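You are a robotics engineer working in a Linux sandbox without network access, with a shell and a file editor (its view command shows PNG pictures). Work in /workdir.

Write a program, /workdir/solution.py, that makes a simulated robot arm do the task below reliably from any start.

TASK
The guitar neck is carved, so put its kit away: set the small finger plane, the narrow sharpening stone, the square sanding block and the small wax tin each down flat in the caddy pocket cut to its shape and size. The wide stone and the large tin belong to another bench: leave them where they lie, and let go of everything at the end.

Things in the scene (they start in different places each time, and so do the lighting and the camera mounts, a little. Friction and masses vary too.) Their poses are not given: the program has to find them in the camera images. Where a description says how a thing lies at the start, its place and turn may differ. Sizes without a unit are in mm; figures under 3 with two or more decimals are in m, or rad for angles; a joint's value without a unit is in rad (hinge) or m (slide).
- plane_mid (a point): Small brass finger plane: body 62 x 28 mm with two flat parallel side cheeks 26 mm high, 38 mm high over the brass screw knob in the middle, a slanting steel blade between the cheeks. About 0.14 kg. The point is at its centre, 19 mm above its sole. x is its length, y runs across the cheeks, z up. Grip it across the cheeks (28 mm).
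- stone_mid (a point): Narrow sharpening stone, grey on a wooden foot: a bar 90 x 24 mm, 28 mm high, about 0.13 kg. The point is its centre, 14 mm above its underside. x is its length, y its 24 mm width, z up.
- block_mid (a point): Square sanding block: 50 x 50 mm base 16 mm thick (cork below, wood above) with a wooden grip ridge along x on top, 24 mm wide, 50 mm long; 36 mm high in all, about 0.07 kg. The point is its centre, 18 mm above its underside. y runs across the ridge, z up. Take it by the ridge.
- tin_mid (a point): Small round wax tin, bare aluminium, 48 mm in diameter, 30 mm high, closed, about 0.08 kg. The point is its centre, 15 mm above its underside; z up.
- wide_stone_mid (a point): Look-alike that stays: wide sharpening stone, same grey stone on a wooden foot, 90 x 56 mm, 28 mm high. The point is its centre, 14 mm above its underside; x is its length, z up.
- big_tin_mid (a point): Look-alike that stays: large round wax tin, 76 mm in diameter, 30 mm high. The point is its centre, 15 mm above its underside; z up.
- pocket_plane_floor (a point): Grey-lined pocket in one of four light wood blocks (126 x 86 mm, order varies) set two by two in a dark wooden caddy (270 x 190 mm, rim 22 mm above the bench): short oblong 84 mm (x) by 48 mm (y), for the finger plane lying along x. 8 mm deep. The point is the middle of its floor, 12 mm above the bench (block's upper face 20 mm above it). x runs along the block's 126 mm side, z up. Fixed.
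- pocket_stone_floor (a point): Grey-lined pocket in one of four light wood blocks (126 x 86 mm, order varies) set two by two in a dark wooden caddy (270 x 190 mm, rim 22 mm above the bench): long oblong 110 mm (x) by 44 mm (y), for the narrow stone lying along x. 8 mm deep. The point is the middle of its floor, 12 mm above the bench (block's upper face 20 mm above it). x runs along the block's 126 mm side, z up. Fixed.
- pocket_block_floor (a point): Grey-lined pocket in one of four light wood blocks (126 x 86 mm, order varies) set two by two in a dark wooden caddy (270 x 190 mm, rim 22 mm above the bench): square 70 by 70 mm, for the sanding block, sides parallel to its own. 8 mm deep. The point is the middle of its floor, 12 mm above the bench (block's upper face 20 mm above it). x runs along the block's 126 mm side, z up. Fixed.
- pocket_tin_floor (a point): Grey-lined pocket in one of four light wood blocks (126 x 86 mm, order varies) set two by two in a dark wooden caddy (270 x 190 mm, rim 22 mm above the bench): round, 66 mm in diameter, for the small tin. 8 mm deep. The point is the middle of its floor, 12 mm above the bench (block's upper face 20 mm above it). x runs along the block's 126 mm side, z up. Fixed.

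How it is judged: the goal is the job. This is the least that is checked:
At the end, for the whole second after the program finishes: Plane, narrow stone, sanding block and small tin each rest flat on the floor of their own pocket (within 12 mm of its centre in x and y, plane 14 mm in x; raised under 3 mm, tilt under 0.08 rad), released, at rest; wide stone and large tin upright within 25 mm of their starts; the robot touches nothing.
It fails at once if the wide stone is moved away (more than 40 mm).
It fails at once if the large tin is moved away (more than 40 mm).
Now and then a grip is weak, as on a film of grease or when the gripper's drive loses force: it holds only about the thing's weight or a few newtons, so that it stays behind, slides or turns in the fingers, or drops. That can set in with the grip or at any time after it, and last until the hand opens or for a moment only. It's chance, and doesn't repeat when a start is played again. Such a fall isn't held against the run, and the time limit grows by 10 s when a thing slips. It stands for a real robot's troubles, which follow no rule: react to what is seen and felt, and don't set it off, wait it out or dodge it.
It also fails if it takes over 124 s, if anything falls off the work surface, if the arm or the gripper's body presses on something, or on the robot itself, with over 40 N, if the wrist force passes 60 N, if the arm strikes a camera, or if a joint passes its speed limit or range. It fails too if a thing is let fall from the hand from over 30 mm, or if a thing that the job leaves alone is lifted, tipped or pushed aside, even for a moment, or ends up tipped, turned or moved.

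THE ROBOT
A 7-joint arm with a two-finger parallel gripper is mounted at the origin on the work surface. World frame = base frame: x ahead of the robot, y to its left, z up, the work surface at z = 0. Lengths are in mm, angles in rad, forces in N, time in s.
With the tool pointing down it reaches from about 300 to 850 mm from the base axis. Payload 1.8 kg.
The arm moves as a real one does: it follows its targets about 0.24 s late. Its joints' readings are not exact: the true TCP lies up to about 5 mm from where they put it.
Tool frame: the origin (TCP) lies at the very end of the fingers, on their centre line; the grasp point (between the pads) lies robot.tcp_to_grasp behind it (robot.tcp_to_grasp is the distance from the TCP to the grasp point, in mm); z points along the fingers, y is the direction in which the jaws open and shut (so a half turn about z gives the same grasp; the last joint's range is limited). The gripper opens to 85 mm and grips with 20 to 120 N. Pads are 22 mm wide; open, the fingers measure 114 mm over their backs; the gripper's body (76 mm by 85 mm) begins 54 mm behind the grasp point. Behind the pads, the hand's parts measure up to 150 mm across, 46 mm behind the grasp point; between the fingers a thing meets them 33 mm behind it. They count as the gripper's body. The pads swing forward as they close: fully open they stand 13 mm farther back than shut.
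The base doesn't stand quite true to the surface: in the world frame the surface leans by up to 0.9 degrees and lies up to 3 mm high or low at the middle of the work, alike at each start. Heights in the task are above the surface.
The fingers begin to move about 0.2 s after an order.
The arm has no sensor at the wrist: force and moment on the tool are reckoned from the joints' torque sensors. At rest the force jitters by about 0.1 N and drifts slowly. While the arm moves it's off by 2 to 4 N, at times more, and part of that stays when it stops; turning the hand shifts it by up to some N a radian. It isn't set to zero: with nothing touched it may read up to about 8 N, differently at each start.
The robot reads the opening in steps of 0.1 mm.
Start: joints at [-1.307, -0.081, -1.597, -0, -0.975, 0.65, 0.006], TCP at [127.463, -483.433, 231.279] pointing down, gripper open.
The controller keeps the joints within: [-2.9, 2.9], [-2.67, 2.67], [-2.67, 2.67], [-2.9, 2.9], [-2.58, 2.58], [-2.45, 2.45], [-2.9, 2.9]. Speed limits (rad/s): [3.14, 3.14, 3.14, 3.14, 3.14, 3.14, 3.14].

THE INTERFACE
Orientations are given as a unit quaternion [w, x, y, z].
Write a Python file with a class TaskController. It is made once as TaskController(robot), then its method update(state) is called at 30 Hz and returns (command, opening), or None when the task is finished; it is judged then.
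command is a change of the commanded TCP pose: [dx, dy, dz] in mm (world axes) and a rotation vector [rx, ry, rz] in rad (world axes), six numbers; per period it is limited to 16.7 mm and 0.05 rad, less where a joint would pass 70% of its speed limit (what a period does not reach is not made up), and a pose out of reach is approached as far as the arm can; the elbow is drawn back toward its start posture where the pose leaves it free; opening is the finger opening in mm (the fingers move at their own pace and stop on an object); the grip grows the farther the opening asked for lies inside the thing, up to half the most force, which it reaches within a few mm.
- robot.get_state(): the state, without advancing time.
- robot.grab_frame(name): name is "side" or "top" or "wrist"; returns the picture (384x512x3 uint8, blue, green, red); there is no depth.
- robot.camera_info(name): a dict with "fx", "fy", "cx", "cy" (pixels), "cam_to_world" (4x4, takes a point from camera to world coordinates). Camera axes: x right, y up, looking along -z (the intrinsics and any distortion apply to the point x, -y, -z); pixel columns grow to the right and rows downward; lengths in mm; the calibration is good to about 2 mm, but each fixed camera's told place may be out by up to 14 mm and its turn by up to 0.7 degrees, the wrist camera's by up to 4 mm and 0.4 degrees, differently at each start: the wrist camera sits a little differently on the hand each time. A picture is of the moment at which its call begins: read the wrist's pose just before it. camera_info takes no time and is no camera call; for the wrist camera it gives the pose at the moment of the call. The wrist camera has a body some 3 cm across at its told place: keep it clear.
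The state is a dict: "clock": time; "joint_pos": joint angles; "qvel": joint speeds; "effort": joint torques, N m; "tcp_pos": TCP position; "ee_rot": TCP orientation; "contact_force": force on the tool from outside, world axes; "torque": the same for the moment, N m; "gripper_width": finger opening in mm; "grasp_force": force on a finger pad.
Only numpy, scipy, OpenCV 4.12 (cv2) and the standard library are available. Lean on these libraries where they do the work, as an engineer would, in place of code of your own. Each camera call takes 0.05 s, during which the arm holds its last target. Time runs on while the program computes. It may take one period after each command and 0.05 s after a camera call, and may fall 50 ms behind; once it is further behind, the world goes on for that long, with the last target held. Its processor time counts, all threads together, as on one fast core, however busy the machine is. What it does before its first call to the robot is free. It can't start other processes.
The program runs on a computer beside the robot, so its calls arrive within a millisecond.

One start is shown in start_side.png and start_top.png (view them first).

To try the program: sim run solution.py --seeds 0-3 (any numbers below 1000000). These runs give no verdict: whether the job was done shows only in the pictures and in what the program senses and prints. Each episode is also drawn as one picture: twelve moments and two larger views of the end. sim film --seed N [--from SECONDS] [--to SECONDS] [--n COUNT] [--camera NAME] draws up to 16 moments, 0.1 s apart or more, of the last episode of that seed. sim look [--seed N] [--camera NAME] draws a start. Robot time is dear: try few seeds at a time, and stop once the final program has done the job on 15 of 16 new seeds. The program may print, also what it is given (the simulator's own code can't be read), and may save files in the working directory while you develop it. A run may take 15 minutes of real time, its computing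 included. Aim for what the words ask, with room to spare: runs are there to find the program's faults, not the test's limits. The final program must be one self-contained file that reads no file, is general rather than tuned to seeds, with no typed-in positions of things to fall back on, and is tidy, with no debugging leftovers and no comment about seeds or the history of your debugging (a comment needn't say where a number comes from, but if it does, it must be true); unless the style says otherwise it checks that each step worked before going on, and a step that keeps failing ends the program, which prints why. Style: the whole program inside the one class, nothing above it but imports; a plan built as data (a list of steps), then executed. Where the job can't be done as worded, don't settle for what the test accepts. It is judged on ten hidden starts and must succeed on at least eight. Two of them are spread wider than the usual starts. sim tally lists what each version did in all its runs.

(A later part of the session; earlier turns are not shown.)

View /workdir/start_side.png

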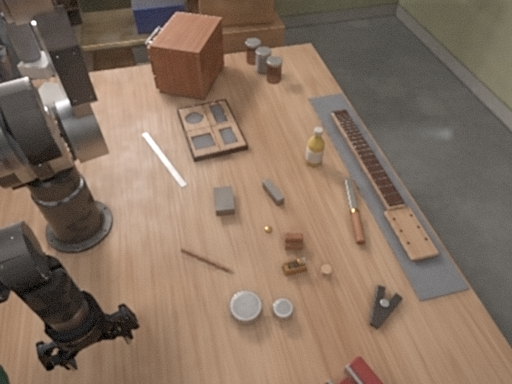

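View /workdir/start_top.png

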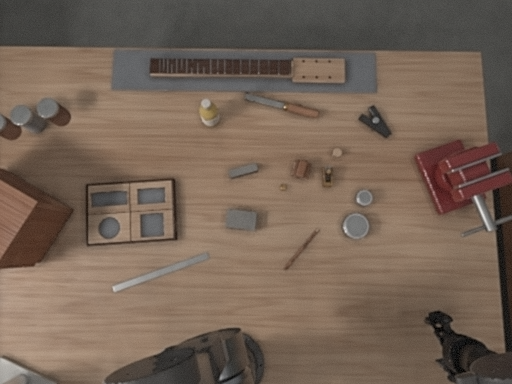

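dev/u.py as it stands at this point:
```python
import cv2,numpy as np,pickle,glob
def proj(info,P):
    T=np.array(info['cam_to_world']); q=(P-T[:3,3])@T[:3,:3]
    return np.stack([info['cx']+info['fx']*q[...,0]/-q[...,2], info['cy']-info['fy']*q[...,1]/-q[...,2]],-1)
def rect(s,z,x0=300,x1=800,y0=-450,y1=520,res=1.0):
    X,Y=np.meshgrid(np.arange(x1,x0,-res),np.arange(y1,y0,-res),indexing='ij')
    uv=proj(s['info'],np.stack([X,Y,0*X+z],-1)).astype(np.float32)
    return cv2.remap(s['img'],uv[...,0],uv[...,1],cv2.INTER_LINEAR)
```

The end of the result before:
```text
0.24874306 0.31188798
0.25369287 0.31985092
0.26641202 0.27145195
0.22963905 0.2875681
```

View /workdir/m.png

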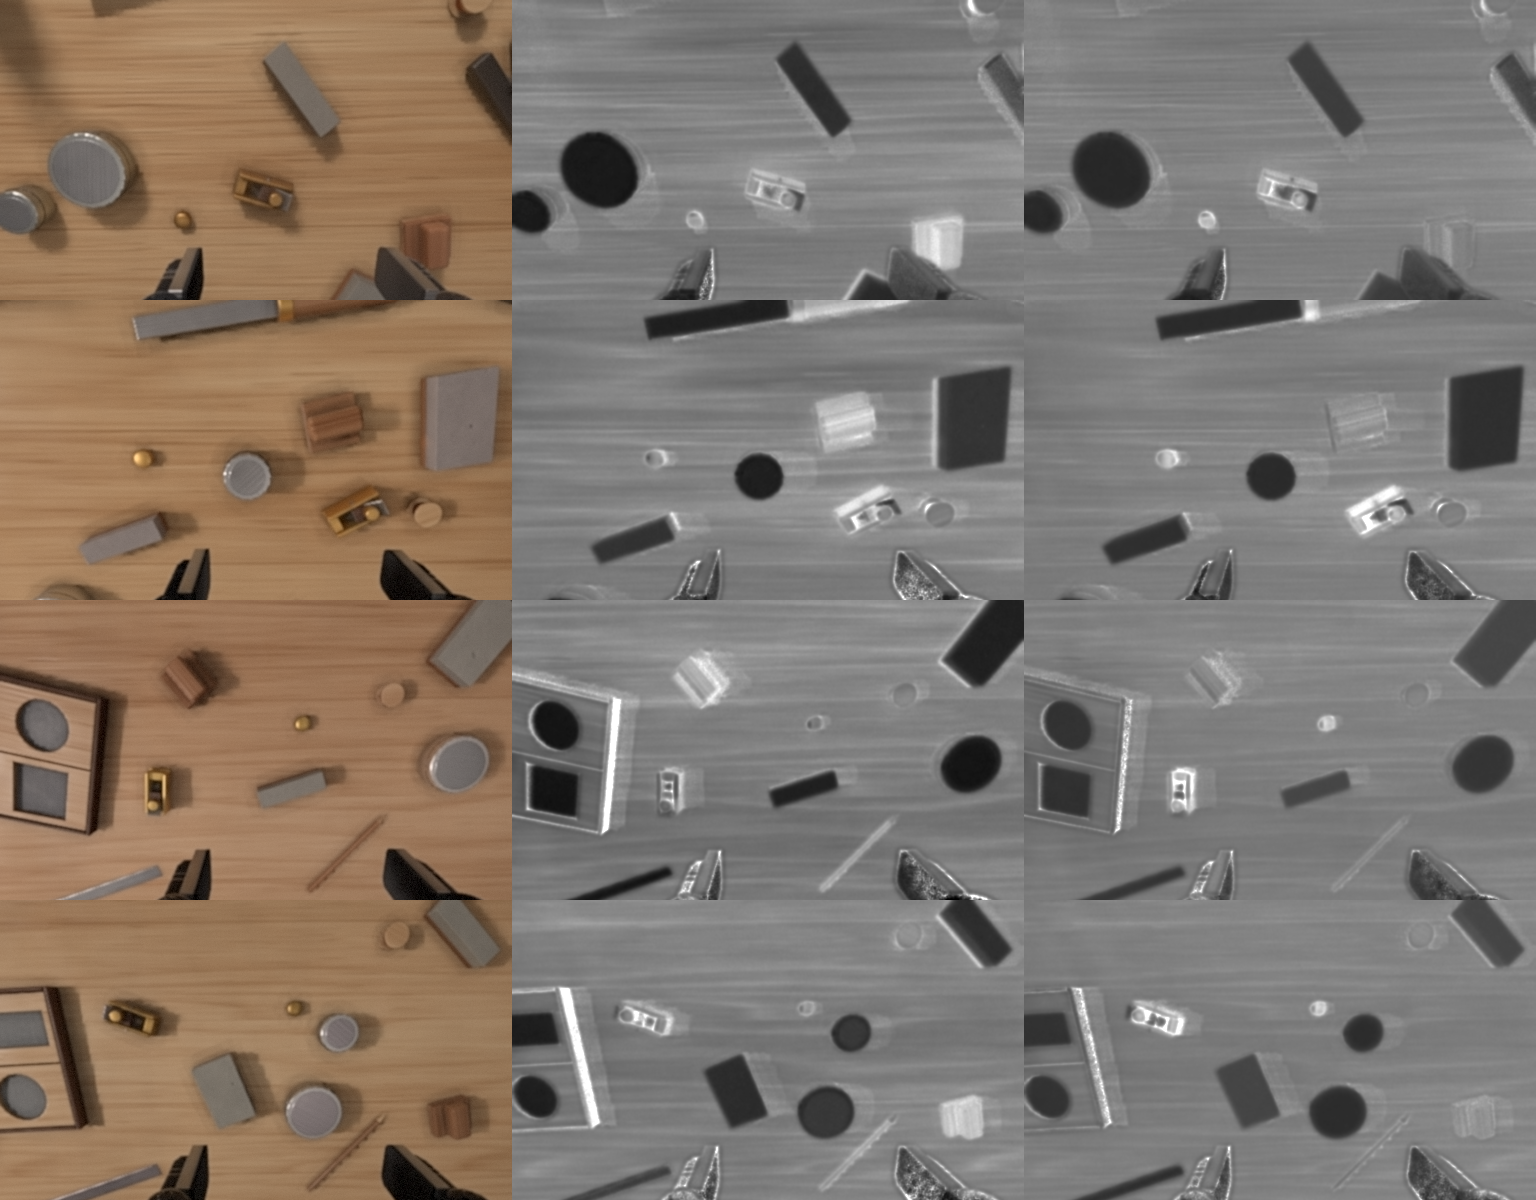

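```bash
cd /workdir; cat > dev/t1.py <<'E'
import sys;sys.path.insert(0,'dev')
from u import *
from scipy.spatial.transform import Rotation as R
np.set_printoptions(precision=2,suppress=True,linewidth=200)
def back(info,uv,z):
    T=np.array(info['cam_to_world']); d=np.c_[(uv[:,0]-info['cx'])/info['fx'],-(uv[:,1]-info['cy'])/info['fy'],-np.ones(len(uv))]@T[:3,:3].T
    return (T[:3,3]+d*((z-T[2,3])/d[:,2:]))[:,:2]
for k,f in enumerate(sorted(glob.glob('data/c_*.pkl'))):
    d=pickle.load(open(f,'rb'))
    s=d['shots'][3]; Rt=R.from_quat(s['st']['ee_rot'],scalar_first=True).as_matrix(); T=s['info']['cam_to_world']
    print(f,Rt.T@(T[:3,3]-s['st']['tcp_pos']),R.from_matrix(Rt.T@T[:3,:3]).as_euler('zyx',degrees=True))
    for j,s in enumerate(d['shots'][2:]):
        L=np.log(cv2.GaussianBlur(s['img'].astype(np.float32),(0,0),.8)+3)
        w=L[...,2]-L[...,0]; w0=np.median(w[:240]); g=1-w/w0
        m=(g>.42).astype(np.uint8)
        out=[]
        for c in cv2.findContours(m,cv2.RETR_EXTERNAL,cv2.CHAIN_APPROX_NONE)[0]:
            c=c[:,0].astype(float)
            if len(c)<60 or c[:,1].max()>245 or c.min()<1 or c[:,0].max()>510: continue
            p=back(s['info'],c,14); z=14
            if p[:,1].mean()<150: z=29; p=back(s['info'],c,29)
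            (x,y),(a,b),t=cv2.minAreaRect(p.astype(np.float32))
            out.append(f'({x:.1f},{y:.1f} {max(a,b):.0f}x{min(a,b):.0f})')
        print('  ',j,*out)
d=pickle.load(open(sorted(glob.glob('data/c_*.pkl'))[1],'rb'))
a=cv2.resize(d['shots'][8]['img'][80:260,200:500],None,fx=4,fy=4,interpolation=cv2.INTER_CUBIC)
b=cv2.resize(d['shots'][6]['img'][60:240,90:390],None,fx=4,fy=4,interpolation=cv2.INTER_CUBIC)
cv2.imwrite('m.png',np.vstack([a,b]))
E
python3 dev/t1.py
```

View /workdir/m.png

```text
data/c_28475.pkl [  74.86  -21.67 -142.57] [ -90.02   17.03 -179.92]
   0 (569.7,-35.2 75x75)
   1 (467.3,234.2 79x44) (527.2,44.5 47x47) (571.0,-36.1 77x74)
   2 (437.7,359.6 107x39) (468.5,231.5 81x42) (528.4,44.3 48x45) (571.7,-35.6 76x73)
   3 (438.7,357.0 108x38) (469.4,229.2 81x41) (528.7,44.1 45x45)
   4 (468.6,228.4 82x41)
   5 (527.1,43.5 48x47) (571.4,-37.2 76x75)
   6 (569.9,-35.9 76x76) (645.3,-247.1 89x24)
data/c_30317.pkl [  74.86  -21.67 -142.57] [ -90.02   17.03 -179.92]
   0 (491.1,-60.0 91x24) (563.8,-195.1 48x45)
   1 (462.9,230.1 79x45) (492.2,-58.2 89x26) (551.3,212.6 61x60) (564.2,-194.8 48x46)
   2 (463.0,228.8 80x44) (493.0,-55.4 92x27) (488.6,356.6 68x64) (551.9,211.4 61x60) (577.1,339.3 106x42)
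   3 (463.2,227.4 79x45) (488.9,355.6 68x67) (551.9,210.1 62x59) (577.4,337.8 107x42)
   4 (487.8,355.8 68x67) (551.2,209.6 61x60) (576.9,338.1 108x42)
   5 (549.9,212.8 62x59) (564.5,-195.1 47x45)
   6 (563.8,-195.1 47x46) (618.7,-398.8 89x64)
data/c_31218.pkl [  74.86  -21.67 -142.57] [ -90.02   17.03 -179.92]
   0 (442.7,-115.3 93x25) (476.1,-332.6 76x75)
   1 (445.2,-114.5 90x26) (439.7,227.1 69x68) (478.1,-331.3 75x75) (527.6,207.3 62x61)
   2 (446.3,-110.6 94x26) (442.8,224.0 73x68) (470.2,352.7 109x41) (529.2,204.3 61x61) (559.3,332.4 83x47)
   3 (442.0,222.6 68x66) (470.9,350.0 110x41) (530.1,201.9 62x59) (559.8,329.4 82x47)
   4 (529.6,200.6 63x61) (559.1,327.9 84x47)
   5 (526.3,205.5 63x62)
   6 (626.5,-328.7 91x59)
data/c_31527.pkl [  74.86  -21.67 -142.57] [ -90.02   17.03 -179.92]
   0 (410.5,-145.5 77x74) (438.9,-24.9 91x59) (517.7,-171.8 48x47)
   1 (412.0,-146.6 75x75) (441.0,-24.7 91x56) (519.0,-172.2 48x47)
   2 (413.2,-145.4 74x73) (425.1,385.0 66x65) (432.3,252.3 60x60) (442.4,-22.9 91x58) (516.1,389.6 81x48) (520.1,-171.6 46x45) (522.9,256.8 107x42)
   3 (426.1,381.4 66x66) (432.6,249.4 60x60) (442.9,-19.5 92x62) (516.6,385.7 82x47) (523.6,254.2 106x42)
   4 (515.6,385.6 83x47) (522.6,253.5 108x43)
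   5 (519.3,-173.5 46x46)
   6 (517.6,-172.4 48x46) (634.7,-310.5 92x26)
```

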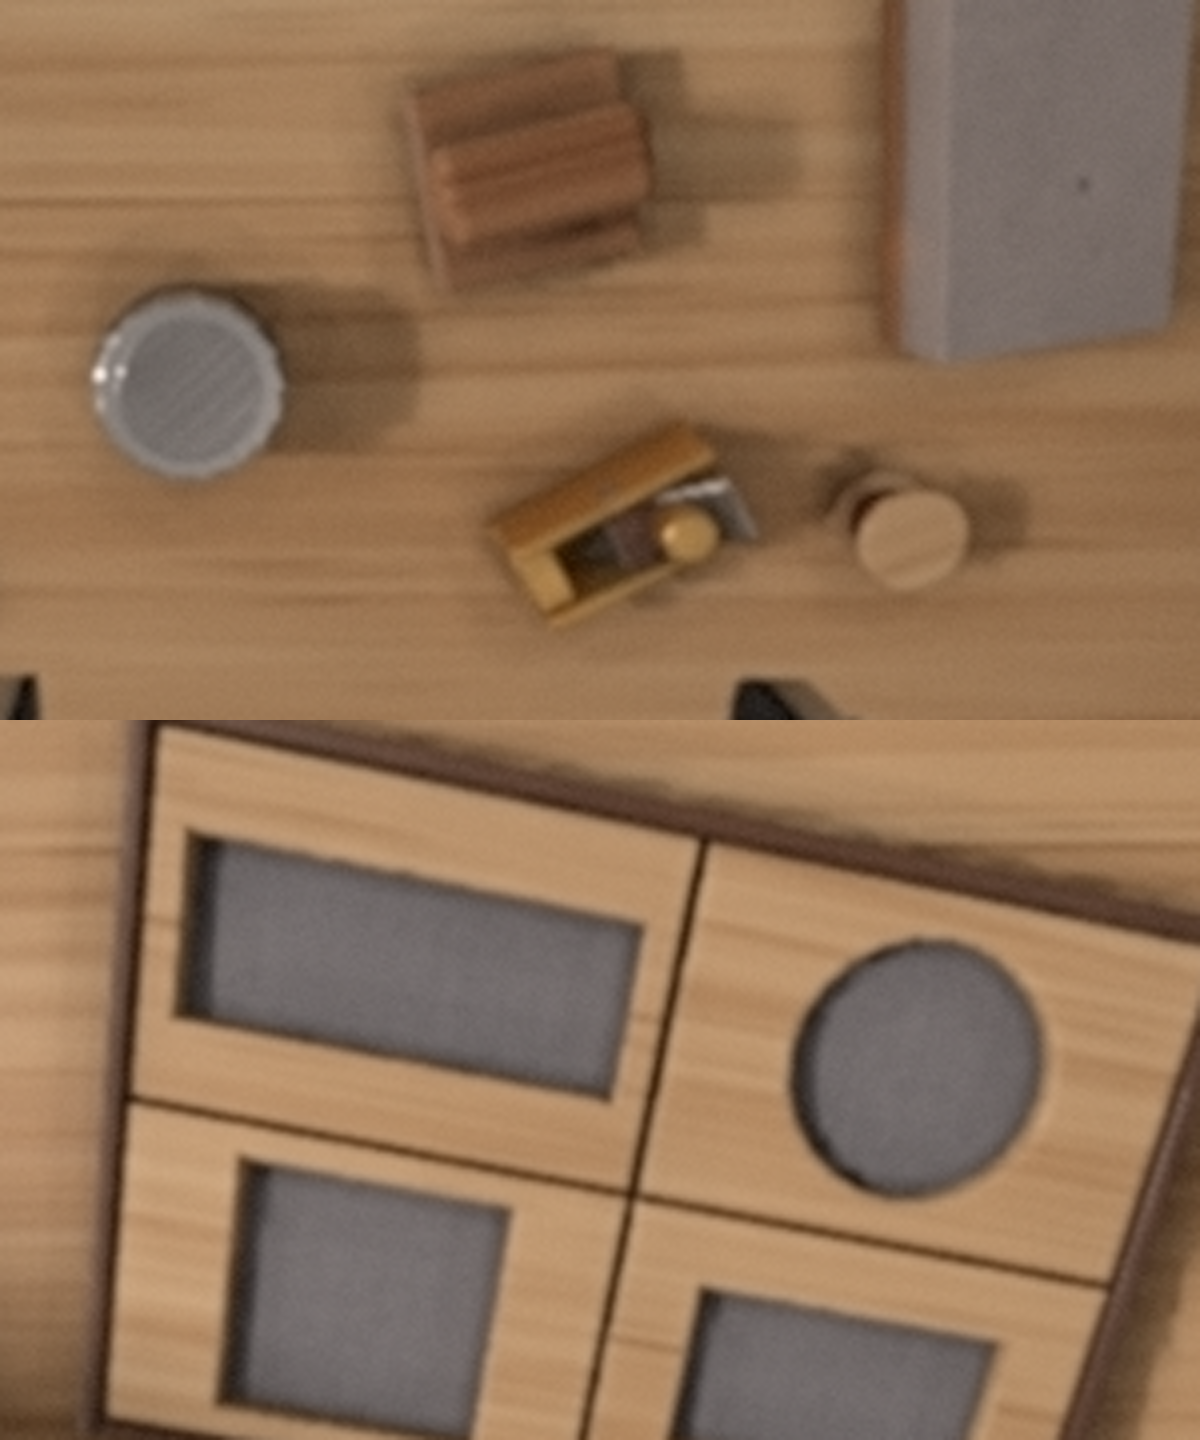

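```bash
cd /workdir; cat > dev/base.py <<'E'
import numpy as np, cv2, pickle, itertools
from scipy.spatial.transform import Rotation as R
class TaskController:
    SZ=dict(plane=(62,28,26,'brass',14),stone=(90,24,28,'grey',15),block=(50,50,20,'red',22),tin=(48,48,30,'grey',12))
    PK=dict(plane=(84,48),stone=(110,44),block=(70,70),tin=(66,66))
    def __init__(s, robot):
        s.r=robot
        np.set_printoptions(precision=1,suppress=True,linewidth=200)
        s.st=robot.get_state()
        s.p=np.array(s.st['tcp_pos']); s.R=s.rot()
        s.op=85; s.shots=[]; s.log=[]; s.tag=''
        s.g=s.run()
    def rot(s): return R.from_quat(s.st['ee_rot'],scalar_first=True)
    def shot(s,tag,n='wrist'):
        st=s.r.get_state(); i=s.r.camera_info(n); s.shots.append(dict(name=n,tag=tag,info=i,st=st,img=s.r.grab_frame(n))); return s.shots[-1]
    def wait(s,t):
        for k in range(int(t*30)): yield np.zeros(6)
    def move(s,p,yaw,v=400,fix=False,settle=.5):
        Rg=R.from_euler('z',yaw)*R.from_euler('x',np.pi)
        d=np.array(p)-s.p; w=(Rg*s.R.inv()).as_rotvec()
        n=int(30*max(1.5*np.linalg.norm(d)/v,1.5*np.linalg.norm(w)/1.4,.5))
        u=np.linspace(0,1,n+1); u=np.diff(u*u*(3-2*u))
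        for k in u: yield np.r_[d*k,w*k]
        s.p=np.array(p,float); s.R=Rg
        yield from s.wait(settle)
        if fix:
            yield np.r_[s.p-s.st['tcp_pos'],(Rg*s.rot().inv()).as_rotvec()]
            yield from s.wait(.3)
    def touch(s,depth):
        f0=s.st['contact_force'][2]; s.tag='touch'
        for k in range(int(depth/.4)):
            s.p[2]-=.4; yield np.r_[0,0,-.4,0,0,0]
            if s.st['contact_force'][2]-f0>7: break
        z=s.st['tcp_pos'][2]; d=z-s.p[2]; s.p[2]=z; yield np.r_[0,0,d,0,0,0]
        yield from s.wait(.4); s.tag=''
        print('touch',s.st['tcp_pos'],round(z,1),round(d,1),s.st['contact_force'][2]-f0)
    def back(s,info,uv,z):
        T=np.array(info['cam_to_world']); d=np.c_[(uv[:,0]-info['cx'])/info['fx'],-(uv[:,1]-info['cy'])/info['fy'],-np.ones(len(uv))]@T[:3,:3].T
        return (T[:3,3]+d*((z-T[2,3])/d[:,2:]))[:,:2]
    def blobs(s,sh,cue,z):
        L=np.log(cv2.GaussianBlur(sh['img'].astype(np.float32),(0,0),.8)+3)
        a=L[...,2]-L[...,1]; b=L[...,1]-L[...,0]; a0=np.median(a[:240]); b0=np.median(b[:240])
        m=dict(grey=1-(a+b)/(a0+b0)>.42, red=(a-a0>.09)&(b-b0<1.2*(a-a0)), brass=(b-b0>.14)&(b-b0>1.2*(a-a0)))[cue].astype(np.uint8)
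        if cue!='grey': m=cv2.morphologyEx(m,cv2.MORPH_CLOSE,np.ones((5,5),np.uint8))
        for c in cv2.findContours(m,cv2.RETR_EXTERNAL,cv2.CHAIN_APPROX_NONE)[0]:
            c=c[:,0].astype(float)
            if len(c)<50 or c[:,1].max()>243 or c.min()<1 or c[:,0].max()>510: continue
            p=s.back(sh['info'],c,z).astype(np.float32)
            (x,y),(l,w),t=cv2.minAreaRect(p)
            if l<w: l,w,t=w,l,t+90
            yield np.array([x,y,np.radians(t),l,w,cv2.contourArea(cv2.convexHull(p))/(l*w+1)])
    def best(s,shots,cue,z,l,w,rnd,near=None,rad=30):
        c=[b for sh in shots for b in s.blobs(sh,cue,z) if near is None or np.linalg.norm(b[:2]-near)<rad]
        return min(c,key=lambda b:abs(b[3]-l)+abs(b[4]-w)+40*abs(b[5]-(.8 if rnd else .95)))
    def yaw(s,xy,t,per=np.pi):
        r=np.arctan2(xy[1],xy[0]); return r+(t-r+per/2)%per-per/2
    def over(s,xy,yaw,z,lead=0):
        return np.r_[xy-R.from_euler('z',yaw).apply([75-lead,21.7,0])[:2],z]
    def run(s):
        try: yield from s.job()
        except Exception as e: print('ERR',repr(e))
        pickle.dump(dict(shots=s.shots,log=s.log),open(f'/workdir/data/b_{int(abs(s.shots[0]["info"]["cam_to_world"][0][3])*100)}.pkl','wb'))
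    def job(s):
        s.shot('top','top'); sv=[]
        for y in (-280,-60,160,340):
            yield from s.move((560,y,360),0); sv.append(s.shot('survey'))
        ob={n:s.best(sv,c,z,l,w,n=='tin') for n,(l,w,z,c,_) in s.SZ.items()}
        ps=s.best(sv,'grey',14,108,42,False)
        pk={n:s.best(sv,'grey',14,l-2,w-2,n=='tin',ps[:2],170) for n,(l,w) in s.PK.items()}
        print(ob,pk)
        c=np.mean([p[:2] for p in pk.values()],0); r=np.arctan2(c[1],c[0]); cv=[]
        for y in (r+1.4,r-1.4):
            yield from s.move(s.over(c,y,250,45),y); cv.append(s.shot('caddy'))
        for n,(l,w) in s.PK.items():
            a=[s.best([v],'grey',14,l-2,w-2,n=='tin',pk[n][:2]) for v in cv]; print(n,*a); pk[n][:2]=(a[0][:2]+a[1][:2])/2
        s.op=0
        yield from s.move(np.r_[c,35],r,fix=True); s.shot('shut'); yield from s.touch(30)
        yield from s.move(np.r_[c,140],r,settle=0)
        for n,(l,w,z,cue,h) in s.SZ.items():
            s.op=85
            o=ob[n]; y=s.yaw(o[:2],o[2]) if n!='tin' else 0
            yield from s.move(s.over(o[:2],y,130),y); sh=s.shot('look '+n)
            o=s.best([sh],cue,z,l,w,n=='tin',o[:2]); print(n,o)
            if n=='block':
                g=cv2.GaussianBlur(np.log(sh['img'][...,1].astype(np.float32)+3),(0,0),1)
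                T=sh['info']['cam_to_world']; sc=[]
                for t in (o[2],o[2]+np.pi/2):
                    U,V=np.meshgrid(np.arange(-18,19.),np.arange(-18,19.))
                    P=np.stack([o[0]+U*np.cos(t)-V*np.sin(t),o[1]+U*np.sin(t)+V*np.cos(t),0*U+30],-1); q=(P-T[:3,3])@T[:3,:3]; i=sh['info']
                    pt=cv2.remap(g,(i['cx']-i['fx']*q[...,0]/q[...,2]).astype('f'),(i['cy']+i['fy']*q[...,1]/q[...,2]).astype('f'),1)
                    sc.append(np.abs(np.diff(pt.mean(1))).sum())
                print(sc); o[2]+=np.pi/2*np.argmax(sc); w=24
            y=s.yaw(o[:2],o[2]) if n!='tin' else 0
            yield from s.move(np.r_[o[:2],90],y,fix=True); s.shot('above '+n)
            s.op=w+22; yield from s.wait(.4)
            yield from s.move(np.r_[o[:2],h],y,v=150); s.op=w-12; s.tag='grip'
            yield from s.wait(1); s.shot('grip '+n); print('grip',s.st['tcp_pos'],s.st['gripper_width'],s.st['grasp_force']); s.tag='carry'
            yield from s.move(np.r_[o[:2],h+65],y,v=200,settle=.2); s.shot('lift '+n)
            p=pk[n]; y=s.yaw(p[:2],pk['stone'][2],np.pi/2 if n in('tin','block') else np.pi)
            yield from s.move(np.r_[p[:2],h+65],y,v=300,fix=True); s.shot('hover '+n)
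            yield from s.move(np.r_[p[:2],h+26],y,v=150); print('held',s.st['gripper_width'],s.st['grasp_force'])
            yield from s.touch(25); s.shot('down '+n)
            s.op=w+20; yield from s.wait(.7); s.shot('open '+n)
            yield from s.move(np.r_[p[:2],90],y,v=200,settle=0); s.op=85
            yield from s.move(s.over(p[:2],y,130),y); s.shot('check '+n)
        yield from s.move(s.over(c,r,250,45),r); s.shot('final')
    def update(s, st):
        s.st=st; s.log.append(dict(st,tag=s.tag,op=s.op,goal=s.p.copy()))
        c=next(s.g,None)
        return None if c is None else (c,s.op)
E
sim run dev/base.py --seeds 2-5; ls data
```

```text
seed 2: stopped at 78.88 s: the force at the wrist passed 60 N (78.88 s, 0.12 s of it while the program computed)
  peaks (forces smoothed over 0.04 s; joint_speed as a share of its limit): {'wrist_N': 61.83, 'joint_speed': 0.46}
  printed:
    {'plane': array([ 523.4, -313.1,    2.1,   65.1,   40.4,    0.8]), 'stone': array([491.6, -59.8,   1.9,  90.7,  25.1,   0.9]), 'block': array([ 615.7, -281.2,    1.7,   50.9,   48.6,    0.9]), 'tin': array([ 564.1, -194.9,    0.8,   46.7,   45.9,    0.8])} {'plane': array([462.4, 227.7,   1.4,  78.4,  43.4,   1. ]), 'stone': array([576.2, 338.4,   1.4, 105.4,  40.7,   1. ]), 'block': array([488. , 354.2,   2.9,  66.4,  65.1,   1. ]), 'tin': array([487.6, 357.7,   2.9,  65.7,  63.7,   1. ])}
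    plane [469.4 225.5   1.4  77.7  44.7   1. ] [463.7 230.2   1.4  79.   45.1   1. ]
    stone [583.8 335.5   1.4 106.5  40.7   1. ] [577.9 340.7   1.4 106.4  41.5   1. ]
    block [495.1 353.3   2.9  67.5  66.    1. ] [489.3 358.3   2.9  67.6  66.    1. ]
    tin [495.1 353.3   2.9  67.5  66.    1. ] [489.3 358.3   2.9  67.6  66.    1. ]
    touch [505.9 320.3  24.2] 24.1 3.9 12.360904441010614
    plane [ 521.  -309.1    2.1   57.2   33.6    0.9]
    grip [ 521.9 -310.4   13.4] 26.796 46.43858313560486
    held 26.796 45.74140191078186
    touch [467.1 228.8  26.6] 27.8 3.8 4.265894085916184
    stone [493.1 -54.4   1.9  89.3  23.5   1. ]
    grip [495.1 -55.5  14.9] 22.388 63.75542879104614
    held 21.924 63.95552158355713
    touch [581.7 339.1  36. ] 36.3 4.1 10.604763317845716
    block [ 616.6 -276.8    1.8   51.    49.4    0.9]
    [np.float32(1.474235), np.float32(0.12814522)]
    grip [ 617.3 -278.    21.4] 22.504 62.48367190361023
    held 23.779999999999998 7.407733574509621
    touch [492.9 356.4  32.5] 32.5 2.9 7.459267949255971
    tin [ 564.  -195.3    0.8   46.7   46.2    0.8]
    grip [ 565.8 -194.6   11.7] 45.936 63.46848964691162
seed 3: ran (14.03 s, 0.12 s of it while the program computed)
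  peaks (forces smoothed over 0.04 s; joint_speed as a share of its limit): {'wrist_N': 1.5, 'joint_speed': 0.46}
  printed:
    {'plane': array([541. ,  91.2,   1.2,  63.8,  31.6,   0.9]), 'stone': array([ 634. , -310.9,    0.9,   87.9,   24.4,    0.9]), 'block': array([728.8, 565.1,   2.5,  69.8,  52.1,   0.8]), 'tin': array([ 518.9, -171.4,    1.6,   48.1,   46.8,    0.8])} {'plane': array([514.4, 387. ,   1.6,  81.1,  46.1,   0.9]), 'stone': array([521.8, 255.1,   1.6, 106.5,  41.4,   1. ]), 'block': array([423.9, 382.7,   1.6,  65.1,  64.7,   0.9]), 'tin': array([425.6, 380.2,   1.6,  64.5,  64.2,   0.9])}
    plane [518.6 381.7   1.6  81.2  45.8   1. ] [518.6 385.    1.6  81.6  46.9   1. ]
    ERR ValueError('min() iterable argument is empty')
seed 4: stopped at 32.94 s: the force at the wrist passed 60 N (32.94 s, 0.11 s of it while the program computed)
  peaks (forces smoothed over 0.04 s; joint_speed as a share of its limit): {'wrist_N': 62.87, 'joint_speed': 0.51}
  printed:
    {'plane': array([ 668.2, -145.3,    1.6,   63.5,   27.2,    0.9]), 'stone': array([485.7, -66.1,   2.2,  89.6,  23.8,   0.9]), 'block': array([727.6, 561.2,   2.6,  67.2,  50.8,   0.8]), 'tin': array([ 602.1, -292. ,    0.5,   47.4,   47.4,    0.8])} {'plane': array([467. , 126.9,   1.4,  79.5,  45.1,   1. ]), 'stone': array([556.5, 108.5,   1.4, 106.2,  40.5,   1. ]), 'block': array([581.6, 236.2,   3. ,  68.3,  66.5,   1. ]), 'tin': array([493.6, 253.5,   0.6,  60.7,  59.1,   0.8])}
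    plane [470.9 125.3   1.4  78.1  45.    1. ] [472.2 125.8   1.4  78.6  44.9   1. ]
    stone [558.5 107.8   1.4 103.8  40.4   1. ] [559.8 108.7   1.4 105.3  41.3   1. ]
    block [583.8 234.6   2.9  67.1  66.5   1. ] [584.9 235.3   2.9  68.   66.5   1. ]
    tin [496.2 251.7   0.6  61.3  59.8   0.8] [497.2 253.1   0.5  60.1  58.5   0.8]
    touch [526.6 181.4  23.4] 23.3 2.7 8.141284432988552
    plane [ 671.1 -154.6    1.5   30.3   27.8    0.9]
    grip [ 671.9 -156.3   13.5] 26.448 63.6003577709198
    held 16.008000000000003 0.0
    touch [471.2 125.8  15.9] 17.2 2.0 0.618150593955637
seed 5: ran (13.63 s, 0.12 s of it while the program computed)
  peaks (forces smoothed over 0.04 s; joint_speed as a share of its limit): {'wrist_N': 1.5, 'joint_speed': 0.52}
  printed:
    {'plane': array([ 422.2, -122.5,    1.9,   63.1,   42.7,    0.8]), 'stone': array([543.4, -82.5,   2. ,  88. ,  22.8,   0.9]), 'block': array([ 670.7, -101.9,    1. ,   57.7,   48.2,    0.9]), 'tin': array([ 572.5, -234.7,    1.7,   46.4,   46.1,    0.8])} {'plane': array([456.7, 248.6,   1.5,  79.8,  43.2,   0.9]), 'stone': array([443.8, 120.2,   1.5, 105.3,  38.5,   1. ]), 'block': array([532.5, 112.8,   3. ,  66. ,  64.9,   1. ]), 'tin': array([532.5, 112.8,   3. ,  66. ,  64.9,   1. ])}
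    ERR ValueError('min() iterable argument is empty')
seed 2 drawn, picture: /workdir/pics/film_9_2.png
seed 3 drawn, picture: /workdir/pics/film_9_3.png
seed 4 drawn, picture: /workdir/pics/film_9_4.png
seed 5 drawn, picture: /workdir/pics/film_9_5.png
4 run
b_29888.pkl
b_31527.pkl
c_28475.pkl
c_30317.pkl
c_31218.pkl
c_31527.pkl
p_side.png
p_top.png
p_wrist.png
```

View /workdir/pics/film_9_2.png

```bash
cd /workdir; sim film --seed 4 --from 17 --to 33 --n 16 --camera wrist; sim film --seed 2 --from 20 --to 72 --n 16 --camera wrist
```

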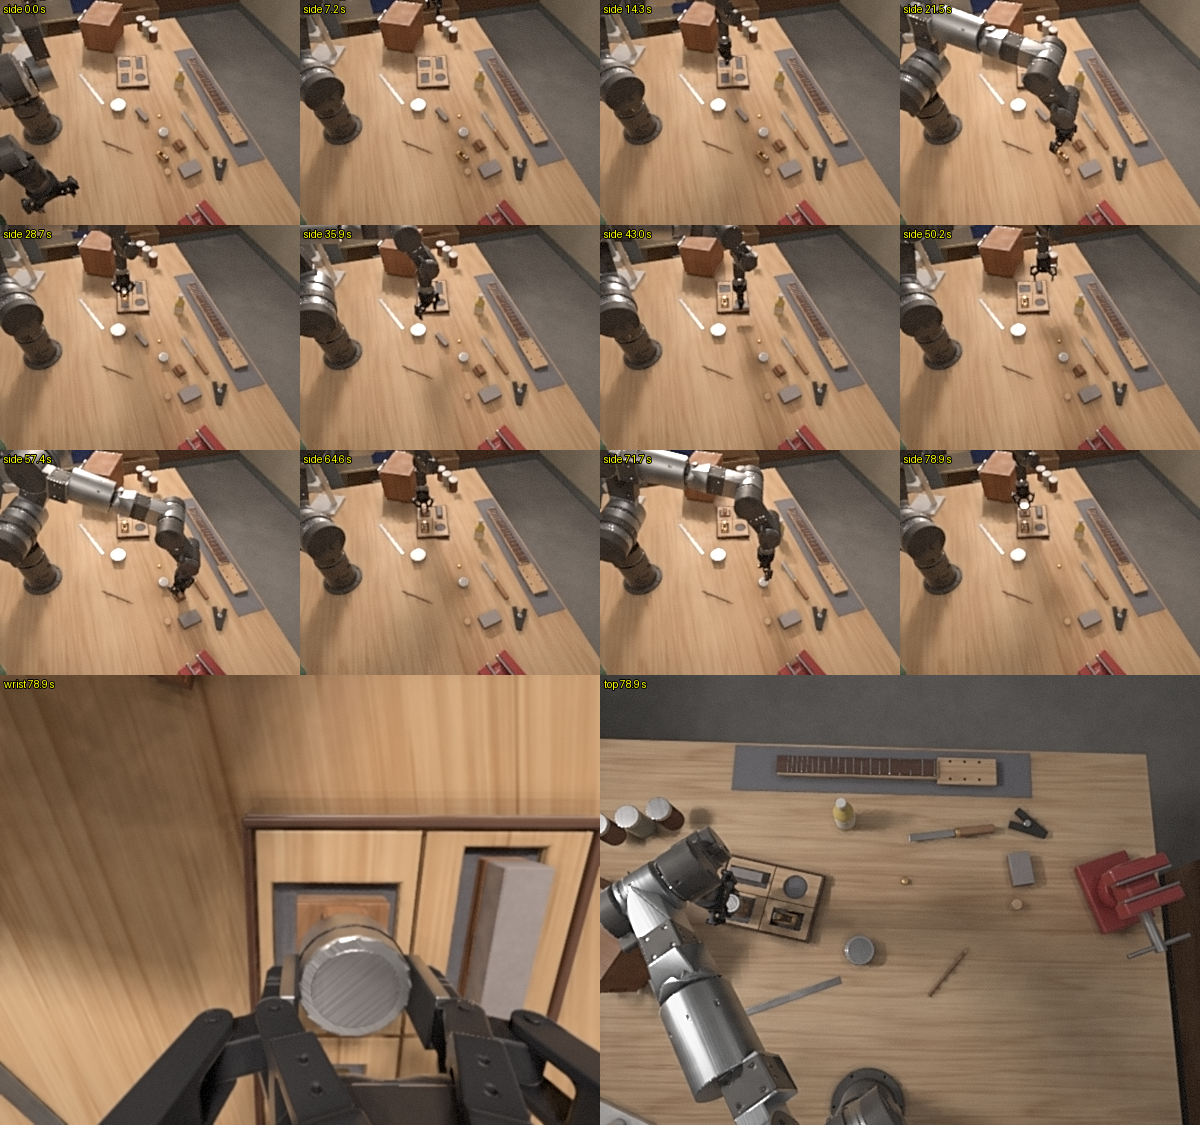

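```text
picture: /workdir/pics/part_0_4.png
picture: /workdir/pics/part_1_2.png
```

View /workdir/pics/part_0_4.png

View /workdir/pics/part_1_2.png

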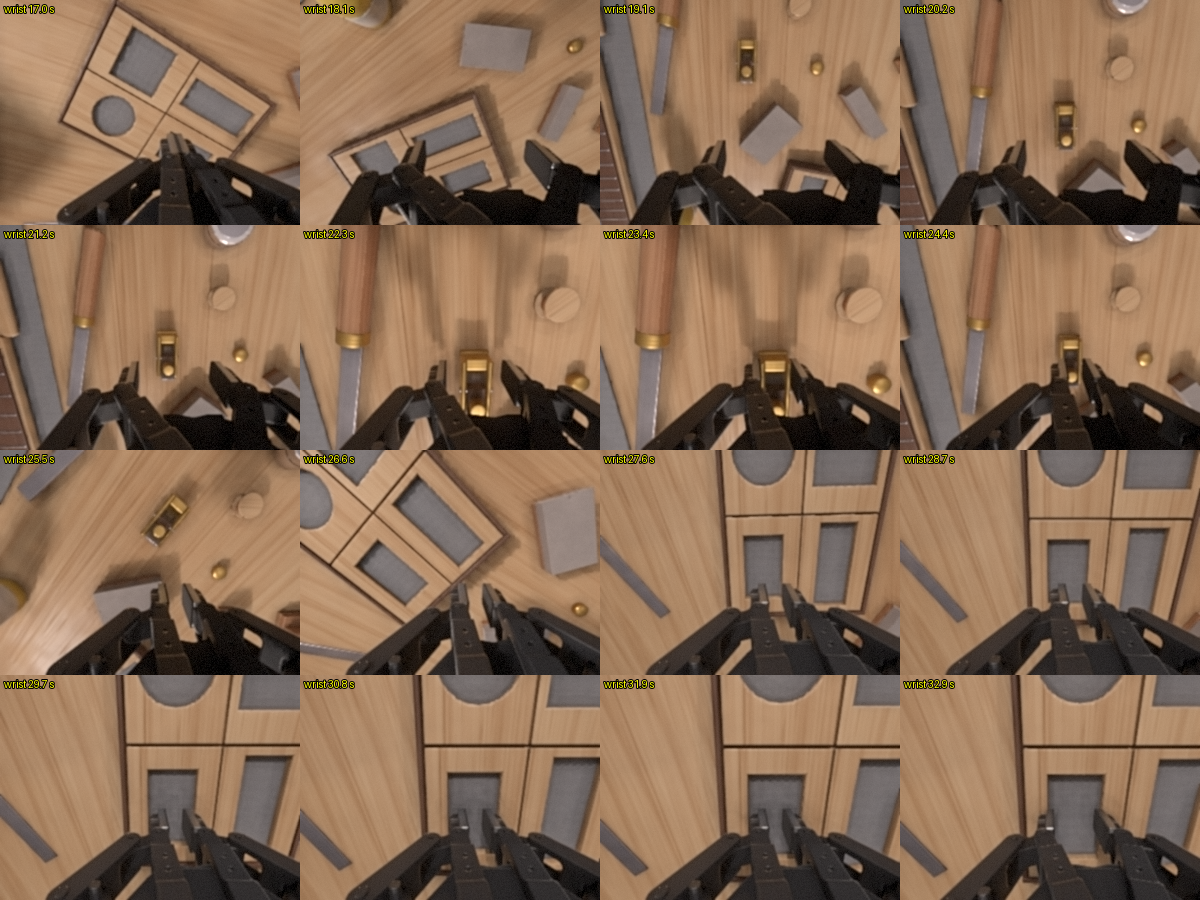

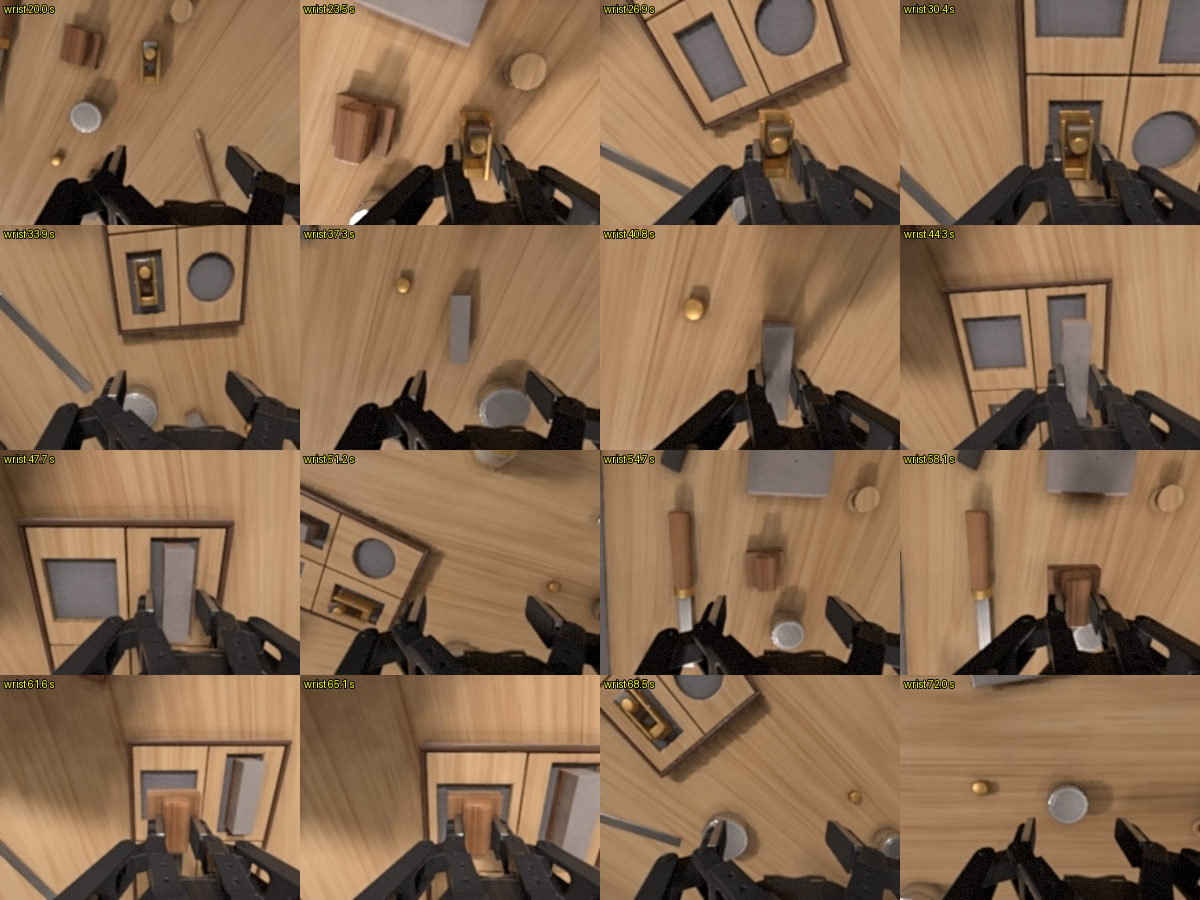

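```bash
cd /workdir; python3 -c "
import sys;sys.path.insert(0,'dev')
from u import *
rows=[]
for k,f in enumerate(sorted(glob.glob('data/b_*.pkl'))):
    d=pickle.load(open(f,'rb')); ims=[s['img'] for s in d['shots']]
    ims=ims[1:7]
    rows+= [np.hstack(ims[0:3]),np.hstack(ims[3:6])]
cv2.imwrite('m.png',np.vstack(rows))
np.set_printoptions(precision=0,suppress=True)
def tri(shs,uvs):
    A=np.zeros((3,3));b=np.zeros(3)
    for s,uv in zip(shs,uvs):
        i=s['info'];T=i['cam_to_world'];d=T[:3,:3]@[(uv[0]-i['cx'])/i['fx'],-(uv[1]-i['cy'])/i['fy'],-1];d/=np.linalg.norm(d);M=np.eye(3)-np.outer(d,d);A+=M;b+=M@T[:3,3]
    return np.linalg.solve(A,b)
d=pickle.load(open('data/c_28475.pkl','rb'))['shots']
print('bottle cap',tri(d[:2],[(217,104),(839-512,131)]))
print('box corner',tri([d[5],d[6]],[(1113-1024,574-384),(55,1013-768)]),tri([d[0],d[5]],[(74,225),(1113-1024,574-384)]))
d=pickle.load(open('data/c_30317.pkl','rb'))['shots']
print('bottle cap',tri(d[:2],[(206,109),(821-512,120)]))
print('spool',tri([d[2],d[8]],[(1374-1024,130),(1452-1024,981-768)]),tri([d[2],d[3]],[(1374-1024,130),(503,515-384)]))
"
```

View /workdir/m.png

```text
bottle cap [785.  63.  99.]
box corner [439. 504.  11.] [432. 525. -15.]
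bottle cap [755.  80. 153.]
spool [ 521. -390.   18.] [ 520. -391.   13.]
```

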